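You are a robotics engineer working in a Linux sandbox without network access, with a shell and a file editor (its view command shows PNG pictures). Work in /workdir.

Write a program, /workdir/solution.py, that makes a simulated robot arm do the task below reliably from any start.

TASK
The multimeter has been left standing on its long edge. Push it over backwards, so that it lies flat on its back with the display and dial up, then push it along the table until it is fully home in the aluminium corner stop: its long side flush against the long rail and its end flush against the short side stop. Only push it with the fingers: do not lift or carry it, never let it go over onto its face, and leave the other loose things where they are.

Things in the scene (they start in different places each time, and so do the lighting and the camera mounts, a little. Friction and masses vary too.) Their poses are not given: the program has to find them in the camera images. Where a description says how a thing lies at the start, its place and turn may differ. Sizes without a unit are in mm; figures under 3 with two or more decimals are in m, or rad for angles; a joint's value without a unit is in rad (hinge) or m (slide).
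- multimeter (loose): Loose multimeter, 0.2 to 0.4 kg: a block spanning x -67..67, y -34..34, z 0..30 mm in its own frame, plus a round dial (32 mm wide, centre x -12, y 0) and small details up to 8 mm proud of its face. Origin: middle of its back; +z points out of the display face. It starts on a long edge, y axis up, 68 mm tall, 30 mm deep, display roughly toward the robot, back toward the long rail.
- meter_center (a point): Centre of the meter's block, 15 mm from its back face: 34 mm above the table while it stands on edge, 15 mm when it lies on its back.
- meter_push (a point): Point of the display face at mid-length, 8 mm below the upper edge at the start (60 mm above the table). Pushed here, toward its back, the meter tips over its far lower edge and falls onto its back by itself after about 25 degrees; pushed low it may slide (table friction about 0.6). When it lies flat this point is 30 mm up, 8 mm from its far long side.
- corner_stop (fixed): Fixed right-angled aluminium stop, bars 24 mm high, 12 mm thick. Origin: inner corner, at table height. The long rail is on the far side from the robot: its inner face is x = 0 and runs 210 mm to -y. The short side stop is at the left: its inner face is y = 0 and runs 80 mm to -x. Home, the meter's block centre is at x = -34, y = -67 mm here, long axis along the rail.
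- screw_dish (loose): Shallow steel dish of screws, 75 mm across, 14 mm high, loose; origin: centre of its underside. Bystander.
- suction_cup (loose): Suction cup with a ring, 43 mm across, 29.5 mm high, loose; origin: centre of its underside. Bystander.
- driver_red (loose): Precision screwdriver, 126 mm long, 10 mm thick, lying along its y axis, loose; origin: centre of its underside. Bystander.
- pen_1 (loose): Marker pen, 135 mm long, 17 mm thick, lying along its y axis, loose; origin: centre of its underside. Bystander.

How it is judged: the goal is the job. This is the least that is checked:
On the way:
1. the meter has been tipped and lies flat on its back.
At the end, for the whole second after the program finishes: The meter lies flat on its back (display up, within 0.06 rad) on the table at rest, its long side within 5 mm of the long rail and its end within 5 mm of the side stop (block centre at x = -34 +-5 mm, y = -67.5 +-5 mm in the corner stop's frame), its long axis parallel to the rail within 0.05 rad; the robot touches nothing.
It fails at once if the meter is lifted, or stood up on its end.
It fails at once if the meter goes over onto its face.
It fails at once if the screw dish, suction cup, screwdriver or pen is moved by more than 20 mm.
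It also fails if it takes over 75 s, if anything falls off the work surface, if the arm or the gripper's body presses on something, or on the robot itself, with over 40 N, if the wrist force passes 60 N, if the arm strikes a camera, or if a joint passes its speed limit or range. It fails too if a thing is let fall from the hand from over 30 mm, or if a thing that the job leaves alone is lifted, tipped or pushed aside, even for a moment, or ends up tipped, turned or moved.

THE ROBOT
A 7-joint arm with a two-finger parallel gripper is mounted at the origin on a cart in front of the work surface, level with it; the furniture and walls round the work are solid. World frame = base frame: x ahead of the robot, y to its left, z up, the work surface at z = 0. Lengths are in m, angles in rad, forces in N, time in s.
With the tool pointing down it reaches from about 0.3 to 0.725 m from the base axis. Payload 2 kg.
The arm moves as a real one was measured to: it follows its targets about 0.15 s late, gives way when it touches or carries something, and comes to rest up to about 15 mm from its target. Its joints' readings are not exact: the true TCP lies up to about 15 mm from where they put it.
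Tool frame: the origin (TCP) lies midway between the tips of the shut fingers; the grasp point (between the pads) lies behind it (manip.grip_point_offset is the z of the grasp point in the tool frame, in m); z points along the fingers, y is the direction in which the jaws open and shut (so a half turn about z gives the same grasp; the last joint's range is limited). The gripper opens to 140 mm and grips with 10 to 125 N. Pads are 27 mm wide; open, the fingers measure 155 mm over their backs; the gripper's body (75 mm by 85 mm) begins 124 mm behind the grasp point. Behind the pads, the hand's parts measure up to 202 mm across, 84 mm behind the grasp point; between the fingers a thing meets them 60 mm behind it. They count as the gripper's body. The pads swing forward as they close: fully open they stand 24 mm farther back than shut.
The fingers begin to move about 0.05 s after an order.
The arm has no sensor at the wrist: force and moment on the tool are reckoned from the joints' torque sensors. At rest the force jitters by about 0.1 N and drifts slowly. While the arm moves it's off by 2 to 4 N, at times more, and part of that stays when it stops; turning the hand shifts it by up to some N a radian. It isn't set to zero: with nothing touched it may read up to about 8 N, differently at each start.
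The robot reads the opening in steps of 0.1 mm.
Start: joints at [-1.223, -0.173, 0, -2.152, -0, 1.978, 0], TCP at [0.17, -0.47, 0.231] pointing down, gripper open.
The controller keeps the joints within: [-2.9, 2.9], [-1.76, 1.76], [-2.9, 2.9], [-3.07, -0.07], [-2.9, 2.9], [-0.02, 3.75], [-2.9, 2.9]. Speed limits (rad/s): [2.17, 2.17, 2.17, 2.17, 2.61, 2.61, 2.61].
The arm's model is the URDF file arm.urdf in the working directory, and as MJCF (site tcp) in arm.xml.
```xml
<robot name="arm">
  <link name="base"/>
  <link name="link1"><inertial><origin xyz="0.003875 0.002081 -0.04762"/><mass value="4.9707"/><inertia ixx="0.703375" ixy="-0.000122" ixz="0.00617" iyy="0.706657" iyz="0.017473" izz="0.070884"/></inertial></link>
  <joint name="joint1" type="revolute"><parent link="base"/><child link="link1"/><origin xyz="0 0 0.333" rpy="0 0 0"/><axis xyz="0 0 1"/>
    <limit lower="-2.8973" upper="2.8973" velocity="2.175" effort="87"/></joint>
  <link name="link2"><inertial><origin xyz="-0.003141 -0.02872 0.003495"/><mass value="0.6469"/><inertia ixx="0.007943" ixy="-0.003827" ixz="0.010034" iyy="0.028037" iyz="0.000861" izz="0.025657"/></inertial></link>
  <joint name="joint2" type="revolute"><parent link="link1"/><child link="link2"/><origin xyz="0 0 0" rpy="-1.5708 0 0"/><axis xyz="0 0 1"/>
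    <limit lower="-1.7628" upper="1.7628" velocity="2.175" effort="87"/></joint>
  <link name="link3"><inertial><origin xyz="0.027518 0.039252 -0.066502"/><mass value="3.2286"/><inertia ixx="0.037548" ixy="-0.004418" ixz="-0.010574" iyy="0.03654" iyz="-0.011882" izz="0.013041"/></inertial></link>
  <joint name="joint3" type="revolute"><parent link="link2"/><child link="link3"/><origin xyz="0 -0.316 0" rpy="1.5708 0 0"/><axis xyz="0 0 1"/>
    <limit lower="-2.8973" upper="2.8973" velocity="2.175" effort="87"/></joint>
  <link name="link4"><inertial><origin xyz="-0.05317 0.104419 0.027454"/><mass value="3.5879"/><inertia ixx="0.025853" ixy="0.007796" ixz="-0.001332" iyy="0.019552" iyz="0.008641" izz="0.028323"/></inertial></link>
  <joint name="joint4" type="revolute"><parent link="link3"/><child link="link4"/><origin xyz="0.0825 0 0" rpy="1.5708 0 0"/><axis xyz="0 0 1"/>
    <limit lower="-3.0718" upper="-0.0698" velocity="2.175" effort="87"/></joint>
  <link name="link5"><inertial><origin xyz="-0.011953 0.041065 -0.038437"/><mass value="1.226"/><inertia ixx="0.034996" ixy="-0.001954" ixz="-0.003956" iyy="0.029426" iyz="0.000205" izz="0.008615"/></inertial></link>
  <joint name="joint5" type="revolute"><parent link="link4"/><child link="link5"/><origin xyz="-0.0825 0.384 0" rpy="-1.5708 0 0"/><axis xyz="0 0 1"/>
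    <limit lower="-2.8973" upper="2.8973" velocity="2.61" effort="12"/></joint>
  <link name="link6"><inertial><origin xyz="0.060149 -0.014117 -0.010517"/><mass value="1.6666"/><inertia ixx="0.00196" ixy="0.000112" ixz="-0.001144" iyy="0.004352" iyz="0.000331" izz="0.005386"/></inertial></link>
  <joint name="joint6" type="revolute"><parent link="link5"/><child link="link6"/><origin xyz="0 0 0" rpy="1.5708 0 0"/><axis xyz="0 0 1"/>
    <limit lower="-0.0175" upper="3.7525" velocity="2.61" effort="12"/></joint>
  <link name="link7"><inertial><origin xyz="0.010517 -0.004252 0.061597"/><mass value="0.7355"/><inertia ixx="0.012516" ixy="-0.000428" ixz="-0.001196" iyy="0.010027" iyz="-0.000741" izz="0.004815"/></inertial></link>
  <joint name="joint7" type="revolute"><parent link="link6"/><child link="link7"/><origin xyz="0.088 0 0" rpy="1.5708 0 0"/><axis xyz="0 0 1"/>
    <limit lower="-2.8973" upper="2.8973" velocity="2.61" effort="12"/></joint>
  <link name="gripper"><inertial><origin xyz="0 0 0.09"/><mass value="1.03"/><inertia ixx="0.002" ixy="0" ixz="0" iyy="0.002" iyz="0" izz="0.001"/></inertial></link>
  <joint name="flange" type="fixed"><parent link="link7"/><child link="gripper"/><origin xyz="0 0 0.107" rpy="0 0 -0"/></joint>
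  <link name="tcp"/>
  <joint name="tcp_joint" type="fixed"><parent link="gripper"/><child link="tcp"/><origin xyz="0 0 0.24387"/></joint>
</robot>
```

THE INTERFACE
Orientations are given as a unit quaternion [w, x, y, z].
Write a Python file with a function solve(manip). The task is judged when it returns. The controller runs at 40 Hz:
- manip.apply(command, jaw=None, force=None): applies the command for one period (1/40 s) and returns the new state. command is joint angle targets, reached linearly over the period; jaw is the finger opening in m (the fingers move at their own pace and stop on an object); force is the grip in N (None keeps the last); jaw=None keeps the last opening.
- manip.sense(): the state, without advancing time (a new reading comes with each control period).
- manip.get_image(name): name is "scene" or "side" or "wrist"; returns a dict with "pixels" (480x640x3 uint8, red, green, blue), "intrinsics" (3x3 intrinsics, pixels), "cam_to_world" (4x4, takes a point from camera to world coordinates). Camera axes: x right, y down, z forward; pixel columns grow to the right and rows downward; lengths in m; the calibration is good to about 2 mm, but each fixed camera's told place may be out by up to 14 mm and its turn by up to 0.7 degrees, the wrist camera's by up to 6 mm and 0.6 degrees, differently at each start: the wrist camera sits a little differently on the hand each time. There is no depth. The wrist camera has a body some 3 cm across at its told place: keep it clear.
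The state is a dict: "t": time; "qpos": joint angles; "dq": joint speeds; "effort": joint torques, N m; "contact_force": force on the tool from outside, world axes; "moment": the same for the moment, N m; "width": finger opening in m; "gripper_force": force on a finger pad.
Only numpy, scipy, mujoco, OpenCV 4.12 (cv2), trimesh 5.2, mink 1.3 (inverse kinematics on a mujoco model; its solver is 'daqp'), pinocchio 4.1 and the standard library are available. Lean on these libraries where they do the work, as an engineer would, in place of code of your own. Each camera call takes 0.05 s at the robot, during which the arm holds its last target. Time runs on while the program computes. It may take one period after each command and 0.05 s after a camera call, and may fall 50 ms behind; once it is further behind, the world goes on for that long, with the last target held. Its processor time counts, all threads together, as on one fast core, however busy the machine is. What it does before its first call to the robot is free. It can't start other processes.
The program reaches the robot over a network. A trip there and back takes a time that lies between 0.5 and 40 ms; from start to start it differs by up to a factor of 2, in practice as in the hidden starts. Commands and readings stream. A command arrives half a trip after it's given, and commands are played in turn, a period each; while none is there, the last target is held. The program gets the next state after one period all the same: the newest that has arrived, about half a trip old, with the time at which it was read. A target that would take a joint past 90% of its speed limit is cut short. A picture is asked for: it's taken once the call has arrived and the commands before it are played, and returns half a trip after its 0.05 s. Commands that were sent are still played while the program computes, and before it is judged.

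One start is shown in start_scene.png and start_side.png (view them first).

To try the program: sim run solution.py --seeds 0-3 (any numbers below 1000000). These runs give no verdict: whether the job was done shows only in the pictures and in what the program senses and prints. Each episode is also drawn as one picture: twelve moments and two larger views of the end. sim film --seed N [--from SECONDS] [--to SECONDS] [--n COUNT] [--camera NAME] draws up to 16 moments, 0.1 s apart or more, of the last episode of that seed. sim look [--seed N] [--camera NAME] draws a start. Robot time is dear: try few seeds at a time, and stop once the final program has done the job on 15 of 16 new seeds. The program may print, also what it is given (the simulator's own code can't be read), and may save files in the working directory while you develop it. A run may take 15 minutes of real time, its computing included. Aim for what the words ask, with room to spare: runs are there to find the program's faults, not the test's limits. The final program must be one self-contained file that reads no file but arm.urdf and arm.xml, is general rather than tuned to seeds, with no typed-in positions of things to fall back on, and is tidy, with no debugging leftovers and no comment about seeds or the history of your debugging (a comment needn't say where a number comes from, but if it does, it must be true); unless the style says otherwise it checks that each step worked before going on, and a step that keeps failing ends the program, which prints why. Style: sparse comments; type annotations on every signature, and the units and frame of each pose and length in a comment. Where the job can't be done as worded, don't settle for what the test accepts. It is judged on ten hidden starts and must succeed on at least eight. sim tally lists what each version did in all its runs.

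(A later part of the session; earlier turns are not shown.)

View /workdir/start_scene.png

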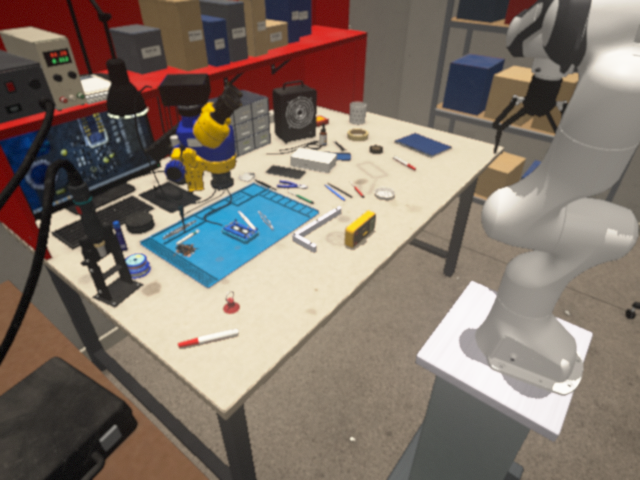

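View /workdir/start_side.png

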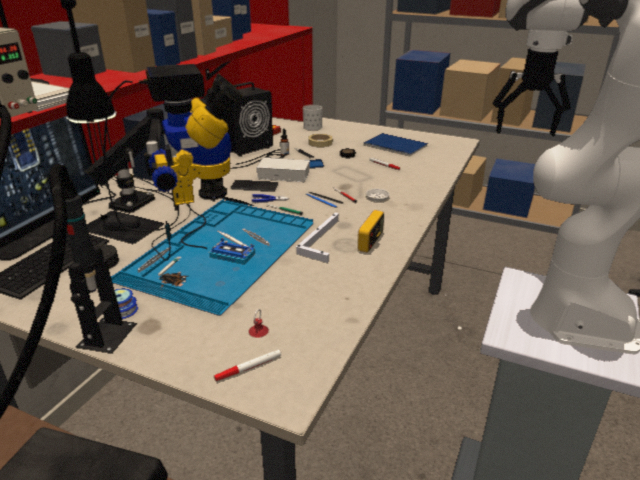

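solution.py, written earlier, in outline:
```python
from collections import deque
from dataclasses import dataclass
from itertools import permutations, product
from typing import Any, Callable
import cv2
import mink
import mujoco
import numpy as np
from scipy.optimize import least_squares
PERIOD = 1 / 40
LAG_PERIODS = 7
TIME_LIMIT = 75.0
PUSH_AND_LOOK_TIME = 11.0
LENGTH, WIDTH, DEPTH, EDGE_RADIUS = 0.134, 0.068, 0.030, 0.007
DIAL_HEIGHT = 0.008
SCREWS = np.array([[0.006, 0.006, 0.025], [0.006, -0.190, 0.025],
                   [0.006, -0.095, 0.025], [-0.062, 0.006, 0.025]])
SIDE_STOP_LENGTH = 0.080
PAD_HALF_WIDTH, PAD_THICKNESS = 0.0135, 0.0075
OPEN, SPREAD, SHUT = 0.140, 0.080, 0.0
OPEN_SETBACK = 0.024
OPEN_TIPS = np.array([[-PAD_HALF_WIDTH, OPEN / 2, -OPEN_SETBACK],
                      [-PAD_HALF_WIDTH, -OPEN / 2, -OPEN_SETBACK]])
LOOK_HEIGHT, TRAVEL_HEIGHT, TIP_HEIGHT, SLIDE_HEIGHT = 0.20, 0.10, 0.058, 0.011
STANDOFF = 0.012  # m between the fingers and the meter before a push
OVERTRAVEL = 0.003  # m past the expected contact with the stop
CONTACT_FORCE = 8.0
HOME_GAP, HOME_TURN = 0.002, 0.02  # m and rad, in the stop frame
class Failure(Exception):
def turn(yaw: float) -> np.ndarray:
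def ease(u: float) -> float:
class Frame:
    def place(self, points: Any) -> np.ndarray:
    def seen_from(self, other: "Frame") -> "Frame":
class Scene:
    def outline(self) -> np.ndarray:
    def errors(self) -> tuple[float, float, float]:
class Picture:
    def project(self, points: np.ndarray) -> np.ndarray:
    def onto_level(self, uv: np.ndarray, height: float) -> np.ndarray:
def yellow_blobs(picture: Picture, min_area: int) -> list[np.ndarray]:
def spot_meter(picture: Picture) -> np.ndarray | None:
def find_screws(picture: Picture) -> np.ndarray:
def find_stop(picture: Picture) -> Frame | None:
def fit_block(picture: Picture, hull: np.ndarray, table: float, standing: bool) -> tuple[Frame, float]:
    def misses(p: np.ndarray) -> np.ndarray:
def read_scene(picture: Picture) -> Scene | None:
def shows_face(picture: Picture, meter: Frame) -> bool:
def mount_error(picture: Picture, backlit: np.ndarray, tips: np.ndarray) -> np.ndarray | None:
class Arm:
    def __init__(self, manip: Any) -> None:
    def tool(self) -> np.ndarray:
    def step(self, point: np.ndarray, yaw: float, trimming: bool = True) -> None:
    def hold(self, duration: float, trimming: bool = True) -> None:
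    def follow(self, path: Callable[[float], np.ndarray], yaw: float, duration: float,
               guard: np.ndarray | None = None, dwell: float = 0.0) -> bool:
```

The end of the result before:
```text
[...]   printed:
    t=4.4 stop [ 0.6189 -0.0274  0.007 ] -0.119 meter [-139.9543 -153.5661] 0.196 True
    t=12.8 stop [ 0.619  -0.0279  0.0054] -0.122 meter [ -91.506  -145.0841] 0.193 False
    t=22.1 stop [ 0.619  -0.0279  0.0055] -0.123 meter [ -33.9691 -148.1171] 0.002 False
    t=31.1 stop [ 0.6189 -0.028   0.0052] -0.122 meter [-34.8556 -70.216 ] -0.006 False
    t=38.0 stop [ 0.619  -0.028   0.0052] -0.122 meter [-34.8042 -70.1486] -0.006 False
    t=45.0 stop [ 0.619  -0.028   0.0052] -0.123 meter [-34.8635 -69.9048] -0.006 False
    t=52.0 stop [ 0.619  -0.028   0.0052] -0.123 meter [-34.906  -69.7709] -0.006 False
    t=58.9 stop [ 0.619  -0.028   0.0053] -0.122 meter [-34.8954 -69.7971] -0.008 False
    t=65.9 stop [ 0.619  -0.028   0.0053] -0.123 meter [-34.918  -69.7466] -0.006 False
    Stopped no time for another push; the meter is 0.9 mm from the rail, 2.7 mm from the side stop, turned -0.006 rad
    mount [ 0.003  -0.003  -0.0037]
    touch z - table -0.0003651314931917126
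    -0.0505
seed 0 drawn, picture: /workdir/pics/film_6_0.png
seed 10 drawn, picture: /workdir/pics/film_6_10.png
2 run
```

```bash
cd /workdir; cat > dev/c.py <<'E'
import pickle,sys,numpy as np,cv2
np.set_printoptions(precision=1,suppress=True,linewidth=200)
log,pics=pickle.load(open(f'dev/run_{sys.argv[1]}.pkl','rb'))
for l in log[::6]:
    if l[1]<float(sys.argv[2]) and l[0]!='look': print(l[0][:12].ljust(12),round(l[1],2),l[2]*1e3,(l[3][:3,3]-l[2])*1e3,l[4],'tilt',np.degrees(l[3][:2,2]),round(np.degrees(np.arctan2(l[3][1,0],l[3][0,0])-l[7]),1))
w=[p[1][...,::-1] for p in pics if p[0]=='wrist'][2:6]
cv2.imwrite('dev/o.png',np.vstack([np.hstack(w[:2]),np.hstack(w[2:])]))
E
python dev/c.py -0.0372 37
```

View /workdir/dev/o.png

```text
             0.21 [ 170.5 -469.8  229.9] [-0.1 -0.1  0. ] [ 2.1  1.6 -2.9] tilt [-0.   0.1] -0.0
             0.36 [ 174.8 -464.6  229.6] [-4.4 -5.3  0.2] [ 2.   1.1 -2.8] tilt [-0.1  0.1] -0.8
             0.51 [ 184.9 -452.2  228.8] [-12.9 -15.6  -0.5] [-0.2  1.  -3.7] tilt [-0.1  0.3] -2.4
             0.66 [ 200.2 -433.5  227.6] [-16.7 -24.8  -2.5] [-0.   1.5 -3.3] tilt [-0.3  0.7] -3.6
             0.81 [ 219.9 -409.5  226.1] [-17.8 -29.3  -2.4] [ 0.9 -0.1 -3.2] tilt [-0.5  0.9] -4.2
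             0.96 [ 243.3 -380.9  224.2] [-20.6 -30.   -0.1] [ 1.2  2.7 -5.2] tilt [-0.6  0.8] -4.8
             1.11 [ 269.7 -348.8  222.2] [-25.5 -28.6   1.2] [ 0.2  2.7 -5.8] tilt [-0.7  0.8] -5.1
             1.26 [ 298.3 -313.9  219.9] [-29.5 -28.7   1.4] [ 0.5  2.3 -2.4] tilt [-0.8  0.7] -5.2
             1.41 [ 328.5 -277.1  217.6] [-30.4 -31.3   1.8] [-0.5  2.6 -3.4] tilt [-0.6  0.3] -4.8
             1.56 [ 359.4 -239.4  215.2] [-30.6 -33.    2.2] [-2.1  2.3 -3.8] tilt [-0.3 -0.1] -4.3
             1.71 [ 390.4 -201.7  212.8] [-32.  -33.8   3. ] [-0.8  1.3 -4.2] tilt [ 0.1 -0.4] -4.5
             1.86 [ 420.7 -164.7  210.4] [-34.3 -32.8   4.4] [-1.5  2.3 -3.1] tilt [ 0.8 -0.7] -4.8
             2.01 [ 449.6 -129.4  208.1] [-35.5 -31.3   3.2] [-3.9  1.7 -3.4] tilt [ 1.3 -0.7] -4.9
             2.16 [476.4 -96.7 206. ] [-32.6 -30.8   3.3] [-1.1  1.5 -4.6] tilt [ 1.5 -0.5] -4.8
             2.31 [500.4 -67.5 204.2] [-26.6 -29.3   2.2] [-0.   0.2 -3. ] tilt [ 1.3 -0.3] -4.7
             2.46 [520.8 -42.7 202.6] [-18.4 -24.8  -0.5] [-2.   1.1 -4.5] tilt [ 1.  -0.1] -4.6
             2.61 [536.8 -23.1 201.3] [-11.1 -18.3  -3.1] [-1.4  0.3 -3.3] tilt [ 0.9 -0.1] -4.3
             2.76 [547.9  -9.6 200.4] [ -5.6 -11.2  -5.4] [-1.2  1.2 -4.3] tilt [ 0.9 -0. ] -3.2
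             2.91 [553.2  -3.1 200. ] [-0.9 -3.9 -7.3] [-1.2 -0.2 -3.9] tilt [ 0.6 -0. ] -1.5
             3.06 [553.6  -2.6 200. ] [ 2.1  2.  -8.7] [ 0.9  1.5 -5.2] tilt [ 0. -0.] 0.1
             3.21 [553.6  -2.6 200. ] [ 2.8  1.5 -8.5] [-2.5 -0.8 -4.3] tilt [-0.2 -0. ] 0.6
             3.36 [553.6  -2.6 200. ] [ 2.6  0.5 -8.1] [-3.8 -0.2 -3.1] tilt [-0.3 -0. ] 0.7
             3.51 [553.6  -2.6 200. ] [ 2.5  0.6 -8.2] [-4.4  0.8 -3. ] tilt [-0.3 -0. ] 0.7
lower        4.84 [547.4  -5.6 196.6] [11.9  3.5  1. ] [-3.2  0.3 -5.2] tilt [ 0.2 -0. ] 0.4
lower        4.99 [530.9 -13.4 187.4] [25.6 10.1  9.2] [-2.4  1.1 -3.3] tilt [-0.1 -0. ] -0.7
lower        5.14 [507.2 -24.7 174.3] [31.5 13.4 14. ] [-1.8 -0.7 -5. ] tilt [-1.4  0. ] -1.8
lower        5.29 [479.3 -38.  158.8] [26.8 13.  15.6] [-1.6  1.5 -2.9] tilt [-3.1  0.2] -2.3
lower        5.44 [450.5 -51.7 142.8] [23.3 12.4 14.5] [-3.  -1.  -2.8] tilt [-3.1  0.3] -2.3
lower        5.59 [423.6 -64.5 127.9] [24.1 11.3 12.9] [-5.  -0.  -3.2] tilt [-1.9  0.4] -2.0
lower        5.74 [402.  -74.8 115.9] [21.1  8.7 10.6] [-3.8  1.1 -3.3] tilt [-1.   0.3] -1.5
lower        5.89 [388.6 -81.2 108.5] [11.5  4.6  5.3] [-2.8 -1.4 -4.7] tilt [-0.7  0.4] -1.0
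lower        6.04 [385.7 -82.5 106.9] [-0.5 -0.5 -0.8] [-4.9 -1.1 -3.9] tilt [-0.4  0.3] -0.2
lower        6.19 [385.7 -82.5 106.9] [-4.3 -1.6 -1.8] [-2.5 -1.3 -4.1] tilt [0.  0.1] 0.2
lower        6.34 [385.7 -82.5 106.9] [-2.6 -0.2 -0.4] [-2.3  1.4 -4. ] tilt [ 0.3 -0.1] 0.6
lower        6.49 [385.7 -82.5 101.2] [-2.1  0.1  5.5] [-3. -0. -3.] tilt [ 0.4 -0.2] 0.6
lower        6.64 [385.7 -82.5  87.9] [-1.8 -0.  17.7] [-3.7  0.7 -2.3] tilt [ 0.5 -0.2] 0.6
lower        6.79 [385.7 -82.5  72.7] [-2.7  0.2 22.4] [-4.8  0.1 -2.8] tilt [ 0.6 -0.2] 0.6
lower        6.94 [385.7 -82.5  61.3] [-3.5  0.4 15.4] [-4.3 -1.2 -3.3] tilt [ 0.4 -0.1] 0.6
lower        7.09 [385.7 -82.5  58.7] [-3.7  0.5  1.2] [-4.3  1.2 -3.6] tilt [-0.1 -0. ] 0.6
lower        7.24 [385.7 -82.5  58.7] [-3.3  0.4 -7.5] [-1.2  0.5 -6.4] tilt [-0.3  0. ] 0.6
lower        7.39 [385.7 -82.5  58.7] [-1.7  0.1 -7.2] [-2.6 -0.5 -4.4] tilt [-0.2 -0. ] 0.6
tip          7.54 [386.9 -82.3  58.7] [ 0.2 -0.8 -5.2] [-2.2  1.3 -4. ] tilt [ 0.1 -0.1] 0.6
tip          7.69 [391.9 -81.5  58.7] [-2.6 -2.  -3.8] [-2.4  1.  -4.4] tilt [ 0.3 -0.1] 0.6
tip          7.84 [398.3 -80.5  58.7] [-4.9 -3.9 -1.1] [-3.2 -0.2 -3. ] tilt [ 0.7 -0.2] 0.6
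tip          7.99 [403.7 -79.6  58.7] [-4.1 -5.1  2.6] [-3.8 -1.  -3.7] tilt [ 1.2 -0.3] 0.5
tip          8.14 [405.5 -79.3  58.7] [ 0.3 -3.3  3.8] [-3.8  0.6 -3.1] tilt [ 1.4 -0.4] 0.4
tip          8.29 [406.5 -79.2  59.2] [ 2.4 -1.7  0.9] [-5.6 -1.3 -1.3] tilt [ 1.1 -0.3] 0.3
tip          8.44 [408.7 -78.8  60.2] [ 0.6 -1.6 -2.2] [-5.7 -0.8 -2.4] tilt [ 0.7 -0.2] 0.2
tip          8.59 [412.1 -78.3  61.6] [-0.9 -1.7 -2.7] [-4.3 -0.7 -5.1] tilt [ 0.5 -0.2] 0.1
tip          8.74 [416.3 -77.6  63.1] [-2.1 -1.1 -2.2] [-3.8  0.1 -4.5] tilt [ 0.4 -0.1] 0.0
tip          8.89 [421.1 -76.8  64.4] [-2.3 -0.6 -1.1] [-4.6  0.6 -4.4] tilt [ 0.5 -0.2] 0.0
tip          9.04 [426.2 -76.   65.3] [-1.7 -0.5  0.2] [-4.8 -1.  -5. ] tilt [ 0.6 -0.2] 0.0
tip          9.19 [431.3 -75.2  65.8] [-0.8 -0.5  1.1] [-3.4 -2.3 -2.3] tilt [ 0.7 -0.2] 0.0
tip          9.34 [436.1 -74.4  65.9] [-0.3 -0.5  1.2] [-1.3  0.6 -3.8] tilt [ 0.7 -0.2] 0.0
tip          9.49 [440.3 -73.7  65.7] [ 0.1 -0.4  0.8] [-2.3 -0.6 -5.4] tilt [ 0.6 -0.2] 0.0
tip          9.64 [443.6 -73.2  65.4] [ 1.  -0.4  0.3] [-3.8 -2.  -3.4] tilt [ 0.6 -0.1] -0.0
tip          9.79 [445.6 -72.9  65.1] [ 2.4 -0.5  0.1] [-4.  -1.3 -3.8] tilt [ 0.5 -0.1] -0.0
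tip          9.94 [446.2 -72.8  65. ] [ 4.3 -0.4 -0.1] [-3.4 -1.5 -1.6] tilt [ 0.5 -0.1] -0.0
tip          10.09 [446.2 -72.8  65. ] [ 5.1 -0.5 -0.1] [-4.6 -0.5 -2.7] tilt [ 0.5 -0.1] -0.0
tip          10.24 [446.2 -72.8  65. ] [ 5.  -0.6 -0.1] [-3.7 -0.8 -3. ] tilt [ 0.5 -0.1] -0.0
withdraw     10.39 [445.8 -72.9  65. ] [ 5.2 -0.6 -0.2] [-3.8 -0.9 -3.2] tilt [ 0.5 -0.1] -0.0
withdraw     10.54 [443.2 -73.9  65. ] [ 7.5  0.3 -0.2] [-4.1 -0.4 -3.1] tilt [ 0.4 -0.1] -0.1
withdraw     10.69 [440.4 -75.   65. ] [ 9.3  0.8 -0.5] [-2.4  0.2 -3.4] tilt [ 0.3 -0. ] -0.2
withdraw     10.84 [439.3 -75.4  65. ] [ 8.6  0.2 -0.9] [-3.5  0.6 -1.6] tilt [0. 0.] -0.3
withdraw     10.99 [439.3 -75.4  65.3] [ 6.4 -0.1 -2.1] [-2.   0.4 -5.4] tilt [-0.1  0.1] -0.4
withdraw     11.14 [439.3 -75.4  76.8] [  4.2   0.3 -13.3] [-4.9 -0.9 -4.4] tilt [-0.2  0.1] -0.4
withdraw     11.29 [439.3 -75.4  95.1] [  2.7   0.5 -24.2] [-4.8 -1.  -5.5] tilt [-0.1  0.1] -0.4
withdraw     11.44 [439.3 -75.4 106.6] [  1.6   0.8 -16.4] [-4.3 -0.5 -4.4] tilt [0.3 0. ] -0.4
lower        13.0 [598.3 -32.6 206.8] [  2.9   4.1 -10.4] [-1.5  1.  -3.3] tilt [-0.4  0.1] -0.0
lower        13.15 [589.8 -34.4 202.1] [11.4  5.8 -5.6] [-1.1  1.3 -3.5] tilt [-0.4  0.1] -0.0
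lower        13.3 [571.  -38.3 191.6] [28.3  7.6  4. ] [-2.5 -0.6 -3.1] tilt [-0.6  0. ] -0.2
lower        13.45 [545.1 -43.8 177.1] [35.3  7.7 10.7] [-2.   0.7 -2.1] tilt [-2.   0.1] -0.8
lower        13.6 [515.3 -50.  160.4] [31.8  7.4 14.6] [-2.1  0.1 -2.3] tilt [-3.4  0.2] -1.6
lower        13.75 [484.6 -56.4 143.2] [28.6  6.8 15.2] [-1.6  1.1 -4.4] tilt [-3.   0.3] -1.8
lower        13.9 [456.4 -62.4 127.4] [29.5  5.4 16. ] [-5.2  0.7 -3.7] tilt [-1.5  0.2] -1.4
lower        14.05 [433.6 -67.1 114.7] [23.5  4.  12.5] [-3.   1.3 -3.5] tilt [-1.   0.2] -1.0
lower        14.2 [419.6 -70.  106.8] [13.   2.2  6.1] [-5.   0.6 -5.5] tilt [-0.8  0.2] -0.5
lower        14.35 [416.7 -70.7 105.2] [ 0.5 -0.1 -0.3] [-2.3  1.2 -4.9] tilt [-0.4  0.2] -0.3
lower        14.5 [416.7 -70.7 105.2] [-3.8 -0.6 -1.1] [-3.6  0.4 -3. ] tilt [0.1 0.1] -0.1
lower        14.65 [416.7 -70.7 105.2] [-2.4 -0.2  0.4] [-2.6 -0.1 -5.7] tilt [0.4 0. ] 0.0
lower        14.8 [416.7 -70.7 102. ] [-1.9  0.2  3.6] [-2.8  0.2 -5.2] tilt [ 0.5 -0. ] 0.1
lower        14.95 [416.7 -70.7  93.6] [-1.8  0.4 11.9] [-2.7  0.5 -4.2] tilt [ 0.5 -0. ] 0.2
lower        15.1 [416.7 -70.7  81.3] [-2.2  0.5 18.4] [-4.   1.  -2.4] tilt [ 0.5 -0. ] 0.2
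lower        15.25 [416.7 -70.7  66.6] [-2.9  0.5 19.3] [-2.9  0.  -3.7] tilt [ 0.4 -0. ] 0.2
lower        15.4 [416.7 -70.7  51.1] [-2.8  0.4 17.2] [-3.6  0.5 -4.6] tilt [ 0.2 -0. ] 0.2
lower        15.55 [416.7 -70.7  36.2] [-2.9  0.4 14. ] [-3.5 -0.5 -4.7] tilt [-0.1  0. ] 0.2
lower        15.7 [416.7 -70.7  23.4] [-2.9  0.4 10.2] [-2.7  1.9 -1.7] tilt [-0.3  0.1] 0.2
lower        15.85 [416.7 -70.7  14.2] [-2.7  0.4  5.5] [-5.2  0.1 -2.9] tilt [-0.4  0.1] 0.2
lower        16.0 [416.7 -70.7  10. ] [-2.1  0.3 -0.3] [-3.6  0.2 -3.2] tilt [-0.5  0.1] 0.2
lower        16.15 [416.7 -70.7   9.9] [-1.2  0.2 -5.1] [-3.9  0.2 -4.9] tilt [-0.4  0.1] 0.2
lower        16.3 [416.7 -70.7   9.9] [-0.2 -0.  -5.3] [-3.8 -0.  -3. ] tilt [-0.2  0. ] 0.2
push_to_rail 16.45 [416.7 -70.7   9.9] [ 0.3 -0.1 -5.2] [-4.   0.3 -3.5] tilt [-0.1  0. ] 0.2
push_to_rail 16.6 [417.8 -70.6   9.9] [-0.5 -0.2 -4.9] [-3.6  1.1 -3.6] tilt [-0.1  0. ] 0.2
push_to_rail 16.75 [420.5 -70.5   9.9] [-2.2 -0.3 -3.7] [-4.3  1.3 -4.7] tilt [ 0.1 -0. ] 0.2
push_to_rail 16.9 [424.4 -70.4   9.9] [-3.8 -0.5 -1.8] [-1.7 -1.2 -3.8] tilt [ 0.3 -0.1] 0.2
push_to_rail 17.05 [429.4 -70.3   9.9] [-4.3 -0.9  0.7] [-3.   1.8 -2.1] tilt [ 0.7 -0.1] 0.3
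push_to_rail 17.2 [435.3 -70.1   9.9] [-4.4 -1.3  3.8] [-3.8  0.4 -4.9] tilt [ 1.2 -0.2] 0.4
push_to_rail 17.35 [441.8 -69.9   9.9] [-6.7 -1.1  4. ] [-5.5 -0.5 -2.3] tilt [ 1.4 -0.2] 0.5
push_to_rail 17.5 [448.6 -69.7   9.9] [-7.8 -1.1  3.1] [-6.4 -1.6 -4.3] tilt [ 1.2 -0.2] 0.7
push_to_rail 17.65 [455.7 -69.5   9.9] [-7.6 -1.5  2.1] [-7.2 -1.2 -3.6] tilt [ 0.8 -0.1] 0.8
push_to_rail 17.8 [462.7 -69.2   9.9] [-7.7 -2.   1.1] [-6.9  1.  -1.1] tilt [ 0.4 -0. ] 0.8
push_to_rail 17.95 [469.4 -69.    9.9] [-8.5 -1.2 -0.8] [-5.5 -0.6  0.1] tilt [0. 0.] 0.6
push_to_rail 18.1 [475.6 -68.8   9.9] [-9.6  0.2 -3. ] [-6.9 -0.8 -1. ] tilt [-0.3  0.1] 0.4
push_to_rail 18.25 [481.  -68.7   9.9] [-9.5  1.2 -3.9] [-7.4 -0.9 -2.2] tilt [-0.5  0.1] 0.2
push_to_rail 18.4 [485.5 -68.5   9.9] [-8.4  1.7 -3.9] [-5.8 -1.1 -1.7] tilt [-0.5  0.1] 0.1
push_to_rail 18.55 [488.9 -68.4   9.9] [-7.   2.  -3.8] [-6.5  0.8 -0.8] tilt [-0.5  0.1] 0.1
push_to_rail 18.7 [490.8 -68.4   9.9] [-5.2  1.8 -3.7] [-6.4  0.  -4. ] tilt [-0.5  0.1] 0.1
push_to_rail 18.85 [491.2 -68.4   9.9] [-2.7  1.6 -3.7] [-5.1 -0.6 -3.3] tilt [-0.5  0.1] 0.1
push_to_rail 19.0 [491.2 -68.4   9.9] [-2.2  1.4 -3.7] [-4.2 -1.5 -3.7] tilt [-0.5  0.1] 0.1
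push_to_rail 19.15 [491.2 -68.4   9.9] [-2.1  1.4 -3.6] [-4.  -0.9 -4. ] tilt [-0.5  0.1] 0.1
withdraw     19.3 [490.8 -68.3   9.9] [-1.7  1.3 -3.6] [-5.  -0.3 -4.7] tilt [-0.5  0.1] 0.1
withdraw     19.45 [486.2 -68.    9.9] [ 2.9  1.  -3.6] [-5.3 -0.  -5. ] tilt [-0.5  0.1] 0.1
withdraw     19.6 [480.1 -67.6   9.9] [ 8.9  0.5 -3.6] [-4.1  0.9 -4.8] tilt [-0.5  0.1] 0.1
withdraw     19.75 [477.1 -67.4   9.9] [11.5 -0.9 -3.2] [-2.6  0.6 -3.8] tilt [-0.5  0.1] -0.1
withdraw     19.9 [477.1 -67.4   9.9] [ 8.1 -2.4 -1.6] [-2.   0.4 -3.1] tilt [-0.5  0. ] -0.3
withdraw     20.05 [477.1 -67.4  21.2] [  3.4  -1.8 -11.3] [-3.2  1.9 -3.5] tilt [-0.5  0. ] -0.3
withdraw     20.2 [477.1 -67.4  47.4] [  4.8  -1.9 -30.5] [-3.3  1.1 -6.1] tilt [ 0.2 -0.1] -0.3
withdraw     20.35 [477.1 -67.4  77.4] [  7.4  -2.  -38.2] [-4.  -1.4 -6. ] tilt [ 1.  -0.2] -0.3
withdraw     20.5 [477.1 -67.4  99.9] [  3.6  -1.  -26. ] [-3.2  0.3 -3.5] tilt [ 1.  -0.1] -0.2
lower        22.07 [596.9 -35.6 204.4] [ 4.9  7.3 -8.5] [-2.5  1.3 -3.2] tilt [-0.5  0. ] 0.2
lower        22.22 [589.7 -49.4 193. ] [12.1 19.2  2.9] [-3.2  3.1 -4.2] tilt [-0.5  0. ] 0.0
lower        22.37 [578.4 -70.8 175.2] [17.5 27.1 15.7] [-2.2  3.9 -2.9] tilt [-1.1  0. ] -1.2
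lower        22.52 [565.2 -95.9 154.3] [12.9 26.4 19.3] [-2.   2.8 -2.8] tilt [-2.6  0.2] -2.0
lower        22.67 [ 552.2 -120.6  133.7] [ 9.4 21.6 16.8] [-1.8 -0.5 -4.8] tilt [-2.7  0.4] -1.9
lower        22.82 [ 541.5 -141.   116.8] [ 5.  15.9 11.8] [-5.   0.5 -3.8] tilt [-1.9  0.4] -1.4
lower        22.97 [ 535.1 -153.2  106.7] [3.9 6.6 9.4] [-3.3 -3.3 -2.9] tilt [-0.5  0.1] -0.9
lower        23.12 [ 534.2 -154.9  105.3] [-1.2 -3.8  3.6] [-4.6 -0.2 -4.3] tilt [ 0.  -0.1] -0.4
lower        23.27 [ 534.2 -154.9  105.3] [-1.9 -4.   0.8] [-4.9  0.7 -5.2] tilt [ 0.2 -0.1] -0.0
lower        23.42 [ 534.2 -154.9  105.2] [-0.2  0.1  1.4] [-2.7  0.6 -3.6] tilt [ 0.3 -0.1] 0.4
lower        23.57 [ 534.2 -154.9  100.7] [0.  0.7 5.9] [-2.9  0.4 -3.3] tilt [ 0.3 -0.1] 0.5
lower        23.72 [ 534.2 -154.9   90.9] [-1.2  1.  14. ] [-3.2 -1.1 -3.1] tilt [ 0.3 -0.1] 0.4
lower        23.87 [ 534.2 -154.9   77.4] [-3.6  1.5 19.8] [-4.7 -0.5 -2.5] tilt [ 0.2 -0. ] 0.4
lower        24.02 [ 534.2 -154.9   62.1] [-4.3  1.6 20. ] [-1.7  0.  -4. ] tilt [ 0.2 -0. ] 0.4
lower        24.17 [ 534.2 -154.9   46.6] [-3.6  1.4 16.5] [-3.4 -0.5 -3. ] tilt [0.1 0. ] 0.4
lower        24.32 [ 534.2 -154.9   32.7] [-2.7  1.1 12. ] [-4.4 -0.4 -2.6] tilt [-0.1  0.1] 0.4
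lower        24.47 [ 534.2 -154.9   22.1] [-1.6  0.7  7.3] [-4.5  1.3 -4.3] tilt [-0.2  0.1] 0.4
lower        24.62 [ 534.2 -154.9   16.7] [-0.5  0.4  1.8] [-2.7  0.7 -3.8] tilt [-0.1  0.1] 0.4
lower        24.77 [ 534.2 -154.9   16.3] [ 0.4  0.2 -3.5] [-4.7  1.2 -4.7] tilt [-0.   0.1] 0.4
lower        24.92 [ 534.2 -154.9   16.3] [ 1.1 -0.  -3.9] [-4.7  0.6 -3.9] tilt [0.1 0. ] 0.4
lower        25.07 [ 534.2 -154.9   16.3] [ 1.3 -0.1 -3.9] [-3.6  0.2 -4.2] tilt [0.1 0. ] 0.4
push_to_side 25.22 [ 534.2 -154.    16.3] [ 1.3 -0.9 -3.8] [-3.7  0.3 -4.6] tilt [0.1 0. ] 0.4
push_to_side 25.37 [ 534.2 -151.7   16.3] [ 1.5 -3.3 -3.6] [-3.2  0.3 -4.4] tilt [0.1 0. ] 0.4
push_to_side 25.52 [ 534.2 -148.    16.3] [ 2.1 -7.1 -2.5] [-4.2  0.  -2.6] tilt [ 0.2 -0. ] 0.4
push_to_side 25.67 [ 534.2 -143.3   16.3] [ 3.6 -9.4 -1.2] [-2.7 -0.5 -3.2] tilt [ 0.4 -0. ] 0.5
push_to_side 25.82 [ 534.1 -137.6   16.3] [ 4.6 -8.3 -0.9] [-3.5 -0.1 -3.7] tilt [ 0.4 -0. ] 0.5
push_to_side 25.97 [ 534.1 -131.2   16.3] [ 3.7 -6.8 -1. ] [-2.6 -1.3 -2.3] tilt [0.2 0. ] 0.4
push_to_side 26.12 [ 534.  -124.4   16.3] [ 2.1 -7.1 -0.9] [-2.9 -2.  -4.5] tilt [0.1 0. ] 0.2
push_to_side 26.27 [ 534.  -117.2   16.3] [ 0.6 -8.3 -0.9] [-3.1 -1.8 -6.7] tilt [-0.   0.1] 0.0
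push_to_side 26.42 [ 534.  -110.    16.3] [-0.3 -7.4 -0.7] [-4.5 -2.7 -4. ] tilt [-0.1  0.1] -0.0
push_to_side 26.57 [ 533.9 -102.9   16.3] [-0.9 -5.8 -0.4] [-3.6 -2.  -4.9] tilt [-0.2  0.1] 0.0
push_to_side 26.72 [533.9 -96.1  16.3] [-1.5 -5.  -0. ] [-2.8 -1.9 -5.2] tilt [-0.3  0.1] 0.0
push_to_side 26.87 [533.8 -89.8  16.3] [-1.9 -4.5  0.1] [-4.3 -2.  -5.2] tilt [-0.3  0.1] -0.0
push_to_side 27.02 [533.8 -84.3  16.3] [-1.9 -3.8  0.2] [-1.7 -1.  -4.4] tilt [-0.3  0.1] -0.0
push_to_side 27.17 [533.8 -79.7  16.3] [-1.5 -2.9  0.2] [-2.5  0.4 -3.9] tilt [-0.2  0.1] 0.0
push_to_side 27.32 [533.8 -76.2  16.3] [-1.2 -1.9  0.2] [-2.5 -1.7 -6.2] tilt [-0.2  0.1] 0.0
push_to_side 27.47 [533.7 -74.1  16.3] [-0.9 -0.6  0.2] [-4.3 -1.3 -3. ] tilt [-0.1  0.1] 0.0
push_to_side 27.62 [533.7 -73.5  16.3] [-0.6  0.7  0.2] [-4.4 -0.  -4.2] tilt [-0.  0.] -0.0
push_to_side 27.77 [533.7 -73.5  16.3] [-0.6  0.9  0.2] [-4.4 -0.6 -4.7] tilt [-0.  0.] -0.0
push_to_side 27.92 [533.7 -73.5  16.3] [-0.6  0.9  0.2] [-4.8 -0.3 -4.4] tilt [-0.  0.] -0.0
withdraw     28.07 [533.7 -73.6  16.3] [-0.6  1.   0.2] [-4.8 -0.3 -4.4] tilt [-0.  0.] -0.0
withdraw     28.22 [533.6 -76.7  16.3] [-0.4  3.9  0.2] [-5.4  0.3 -4.2] tilt [-0.  0.] -0.0
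withdraw     28.37 [533.4 -81.5  16.3] [0.3 7.4 0.5] [-2.8  0.5 -2.4] tilt [ 0.1 -0. ] -0.2
withdraw     28.52 [533.3 -84.6  16.3] [-0.   5.6  0.6] [-2.6 -1.  -3.9] tilt [ 0.1 -0.1] -0.6
withdraw     28.67 [533.3 -84.6  16.3] [-0.6  1.5  0.6] [-1.6  2.3 -3.9] tilt [ 0.1 -0.2] -1.0
withdraw     28.82 [533.3 -84.6  24.9] [-0.8  0.3 -8. ] [-3.2  3.1 -4.1] tilt [ 0.1 -0.2] -1.1
withdraw     28.97 [533.3 -84.6  50.6] [  1.3  -0.2 -30.1] [-4.3  0.8 -5.1] tilt [ 0.5 -0.3] -1.2
withdraw     29.12 [533.3 -84.6  80.6] [ 10.3  -1.7 -39.1] [-3.2  1.2 -3.8] tilt [ 2.  -0.5] -1.1
withdraw     29.27 [533.3 -84.6 102. ] [ 11.5  -2.2 -23.5] [-1.9  0.4 -4.5] tilt [ 2.2 -0.4] -0.9
lower        30.68 [594.8 -35.9 201.3] [8.6 6.8 2.5] [-3.   0.1 -3.5] tilt [0.2 0.1] 1.2
lower        30.83 [582.7 -46.6 183.1] [18.9 15.3 19.1] [-0.9  1.  -0.2] tilt [0.  0.1] 1.0
lower        30.98 [566.1 -61.2 158.2] [19.9 19.2 27.5] [-1.8  1.2 -1.4] tilt [-1.9  0.1] -0.0
lower        31.13 [549.3 -76.1 132.8] [17.3 16.1 23.3] [-0.   0.7 -2. ] tilt [-2.9  0.2] -1.3
lower        31.28 [536.1 -87.7 113. ] [10.3  9.6 12.9] [-0.4 -0.1 -4.5] tilt [-2.6  0.3] -1.6
lower        31.43 [530.8 -92.4 105. ] [3.5 1.1 3.8] [-3.5 -0.1 -3. ] tilt [-1.1  0.2] -1.3
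lower        31.58 [530.8 -92.4 105. ] [-1.7 -3.6  0.6] [-4.1 -0.3 -4. ] tilt [-0.1 -0. ] -0.8
lower        31.73 [530.8 -92.4 105. ] [-1.4 -1.9  2.4] [-2.5 -0.3 -2.9] tilt [ 0.3 -0.1] -0.4
lower        31.88 [530.8 -92.4 103.5] [-0.7 -0.4  4.3] [-1.7 -0.2 -4.1] tilt [ 0.4 -0.1] -0.2
lower        32.03 [530.8 -92.4  96.1] [-1.3 -0.1 10.9] [-1.8  0.6 -2.7] tilt [ 0.4 -0.1] -0.0
lower        32.18 [530.8 -92.4  84.3] [-3.1  0.3 17.7] [-2.6 -0.5 -3.4] tilt [ 0.4 -0.1] 0.0
lower        32.33 [530.8 -92.4  69.6] [-4.   0.5 19.8] [-3.9  0.4 -2.8] tilt [ 0.3 -0.1] 0.0
lower        32.48 [530.8 -92.4  54. ] [-3.6  0.5 17.6] [-4.7 -0.4 -2.7] tilt [ 0.1 -0. ] 0.0
lower        32.63 [530.8 -92.4  39.1] [-2.8  0.5 13.8] [-3.6 -0.6 -3.2] tilt [-0.1  0. ] 0.1
lower        32.78 [530.8 -92.4  26.7] [-2.   0.3  9.5] [-5.4 -0.1 -3.5] tilt [-0.2  0. ] 0.1
lower        32.93 [530.8 -92.4  18.4] [-1.1  0.2  4.7] [-4.4 -0.5 -3.1] tilt [-0.2  0. ] 0.1
lower        33.08 [530.8 -92.4  16. ] [-0.2  0.1 -1.5] [-1.8  0.5 -2.8] tilt [-0.1  0. ] 0.1
lower        33.23 [530.8 -92.4  16. ] [ 0.6 -0.1 -4.2] [-2.7 -0.3 -3.5] tilt [-0. -0.] 0.1
lower        33.38 [530.8 -92.4  16. ] [ 1.2 -0.1 -4. ] [-1.6  1.3 -3.2] tilt [ 0.1 -0. ] 0.1
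push_to_side 33.53 [530.9 -92.2  16. ] [ 1.3 -0.4 -4. ] [-1.9  1.2 -3.4] tilt [ 0.1 -0. ] 0.1
push_to_side 33.68 [531.  -90.5  16. ] [ 1.2 -1.9 -3.9] [-1.8  0.8 -3.6] tilt [ 0.1 -0. ] 0.1
push_to_side 33.83 [531.2 -87.6  16. ] [ 1.6 -3.7 -3.1] [-2.2  0.  -2.7] tilt [ 0.2 -0. ] 0.2
push_to_side 33.98 [531.5 -84.   16. ] [ 2.6 -4.7 -1.8] [-3.5 -1.  -5.2] tilt [0.3 0. ] 0.4
push_to_side 34.13 [531.8 -80.3  16. ] [ 3.4 -5.2 -0.8] [-3.8 -0.4 -3.4] tilt [0.4 0.1] 0.8
push_to_side 34.28 [532.  -77.1  16. ] [ 3.9 -4.7 -0.6] [-2.8 -0.1 -3.8] tilt [0.5 0.1] 1.2
push_to_side 34.43 [532.2 -74.7  16. ] [ 4.  -2.7 -0.6] [-2.5 -1.4 -3.1] tilt [0.4 0.1] 1.4
push_to_side 34.58 [532.3 -73.8  16. ] [ 3.4 -0.  -0.7] [-2.4  1.  -2.9] tilt [0.4 0.1] 1.2
push_to_side 34.73 [532.3 -73.8  16. ] [ 2.8  1.2 -0.5] [-2.7  0.6 -2.1] tilt [0.4 0.1] 0.8
push_to_side 34.88 [532.3 -73.8  16. ] [ 2.3  1.2 -0.3] [-2.5  0.1 -3.6] tilt [0.4 0.1] 0.5
push_to_side 35.03 [532.3 -73.8  16. ] [ 1.7  0.8 -0.1] [-2.9  1.1 -4.7] tilt [0.3 0.1] 0.3
withdraw     35.18 [532.5 -76.2  16. ] [ 1.3  2.8 -0.1] [-3.1  0.9 -4.9] tilt [0.3 0. ] 0.1
withdraw     35.33 [532.8 -81.   16. ] [ 0.7  5.8 -0.1] [-3.2  0.3 -3.6] tilt [ 0.3 -0. ] -0.1
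withdraw     35.48 [533.  -84.6  16. ] [-0.2  4.7 -0.1] [-2.9 -0.5 -4.4] tilt [ 0.3 -0.1] -0.5
withdraw     35.63 [533.1 -84.9  16. ] [-0.9  1.  -0.1] [-2.7  1.  -4.4] tilt [ 0.3 -0.2] -0.9
withdraw     35.78 [533.1 -84.9  21.7] [-1.   0.4 -5.7] [-3.2  0.5 -3.5] tilt [ 0.3 -0.2] -0.9
withdraw     35.93 [533.1 -84.9  45.4] [  0.5   0.2 -26.9] [-4.1 -0.2 -5. ] tilt [ 0.5 -0.2] -0.9
withdraw     36.08 [533.1 -84.9  75.7] [  4.4  -0.4 -38.4] [-4.5  1.7 -5.6] tilt [ 0.7 -0.3] -1.0
withdraw     36.23 [533.1 -84.9  99.4] [  7.   -1.1 -25.2] [-2.3  1.1 -5.5] tilt [ 1.  -0.2] -1.0
```

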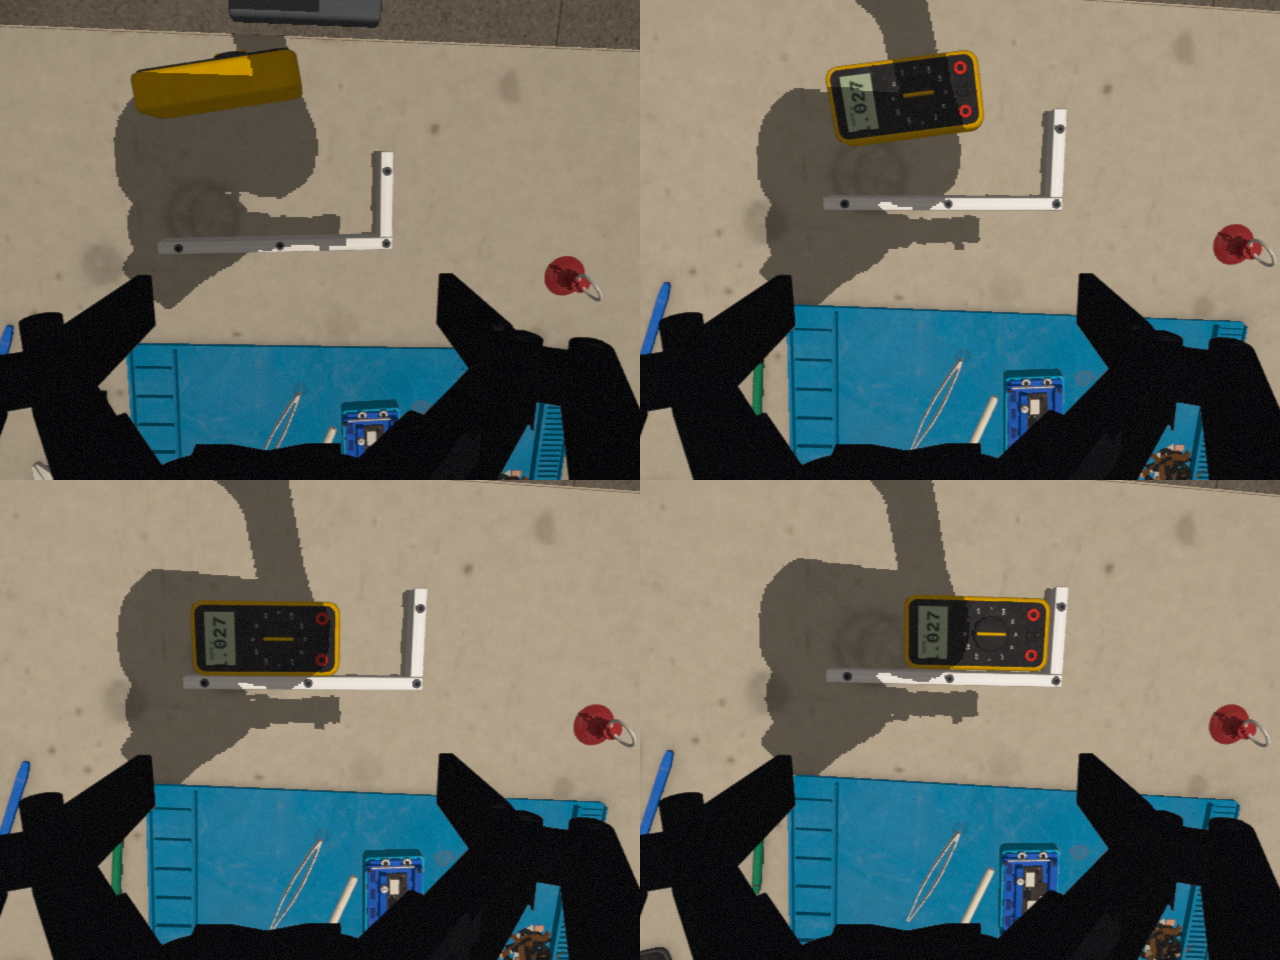

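```bash
cd /workdir; cat > dev/d.py <<'E'
import sys;sys.path.insert(0,'.')
from solution import *
import pickle,glob
np.set_printoptions(precision=2,suppress=True,linewidth=200)
items=[]
for f in glob.glob('dev/run_*'):
    log,pics=pickle.load(open(f,'rb'))
    for p in [p for p in pics if p[0]=='wrist'][2:6]:
        P=Picture(*p[1:4]);sc=read_scene(P);items.append((P,sc,yellow_blobs(P,2000)[0]))
        s=find_screws(P);q=(P.onto_level(s,sc.stop.origin[2]+.025)-sc.stop.origin)@turn(sc.stop.yaw)
        print(np.array([q[np.linalg.norm(q-x,axis=1).argmin()][:2] for x in SCREWS]).ravel()*1e3,len(s))
ang=np.linspace(0,2*np.pi,72,endpoint=False);D=np.array([np.cos(ang),np.sin(ang)])
def res(x,verbose=False):
    L,W,H,rc,re=x[:5]/1e3;out=[]
    for i,(P,sc,h) in enumerate(items):
        a=np.linspace(0,np.pi/2,6)
        c=np.array([(sx*(W/2-rc+(rc-re)*np.cos(t)),sy*(L/2-rc+(rc-re)*np.sin(t)),z) for sx in(-1,1) for sy in(-1,1) for t in a for z in(re,H-re)])
        if sc.standing: c=np.c_[.015-c[:,2],c[:,1],c[:,0]+.034]
        p=x[5+3*i:8+3*i]/1e3;C=Frame(sc.meter.origin+[p[0],p[1],0],sc.meter.yaw+p[2]).place(c)
        r=re*P.intrinsics[0,0]/((C-P.pose[:3,3])@P.pose[:3,2])
        out.append((P.project(C)@D+r[:,None]).max(0)-(h@D).max(0)-.5)
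    return np.concatenate(out)
f=least_squares(res,np.r_[134,68,30,10,4,np.zeros(3*len(items))]);print(f.x[:5],f.x[5:].reshape(-1,3),np.sqrt((f.fun.reshape(len(items),-1)**2).mean(1)))
P,sc,h=items[3]
X,Y=np.meshgrid(np.arange(-.1,.03,.0002),np.arange(-.23,.03,.0002),indexing='ij');uv=P.project(sc.stop.place(np.stack([X,Y,0*X+.024],-1))).astype('f4')
im=cv2.remap(P.pixels,uv[...,0],uv[...,1],2)[...,::-1].copy()
cv2.polylines(im,[np.array([[(y+230)*5,(x+100)*5] for x,y in[(0,0),(0,-210),(12,-210),(12,12),(-80,12),(-80,0)]])],True,(0,0,255));cv2.imwrite('dev/o.png',im)
E
python dev/d.py
```

View /workdir/dev/o.png

```text
[   5.85    5.78    6.21 -190.56    5.6   -94.14  -61.68    5.93] 11
[   5.82    5.93    6.04 -190.42    5.86  -94.38  -61.75    5.88] 19
[   5.78    5.92    6.02 -190.44    5.9   -94.36  -61.74    5.89] 18
[   5.75    5.99    5.98 -190.44    5.95  -94.36  -61.71    5.83] 21
[   5.8     5.87    6.33 -190.46    5.42  -94.45  -61.6     6.03] 11
[   5.72    5.93    5.95 -190.42    6.04  -94.38  -61.74    5.88] 25
[   5.72    6.01    5.96 -190.38    6.01  -94.48  -61.72    5.87] 15
[   5.76    5.9     5.99 -190.36    6.    -94.48  -61.78    5.94] 20
[133.3   66.61  31.6   11.45   4.97] [[ 0.87 -0.5  -1.48]
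 [ 0.15  0.52 -1.31]
 [-0.19  0.57 -2.93]
 [-0.46 -0.09 -0.24]
 [ 0.81 -0.4  -1.28]
 [ 0.03  0.41 -0.16]
 [-0.25  0.38 -0.6 ]
 [-0.48 -0.18 -0.23]] [0.35 0.46 0.41 0.55 0.32 0.3  0.2  0.45]
```

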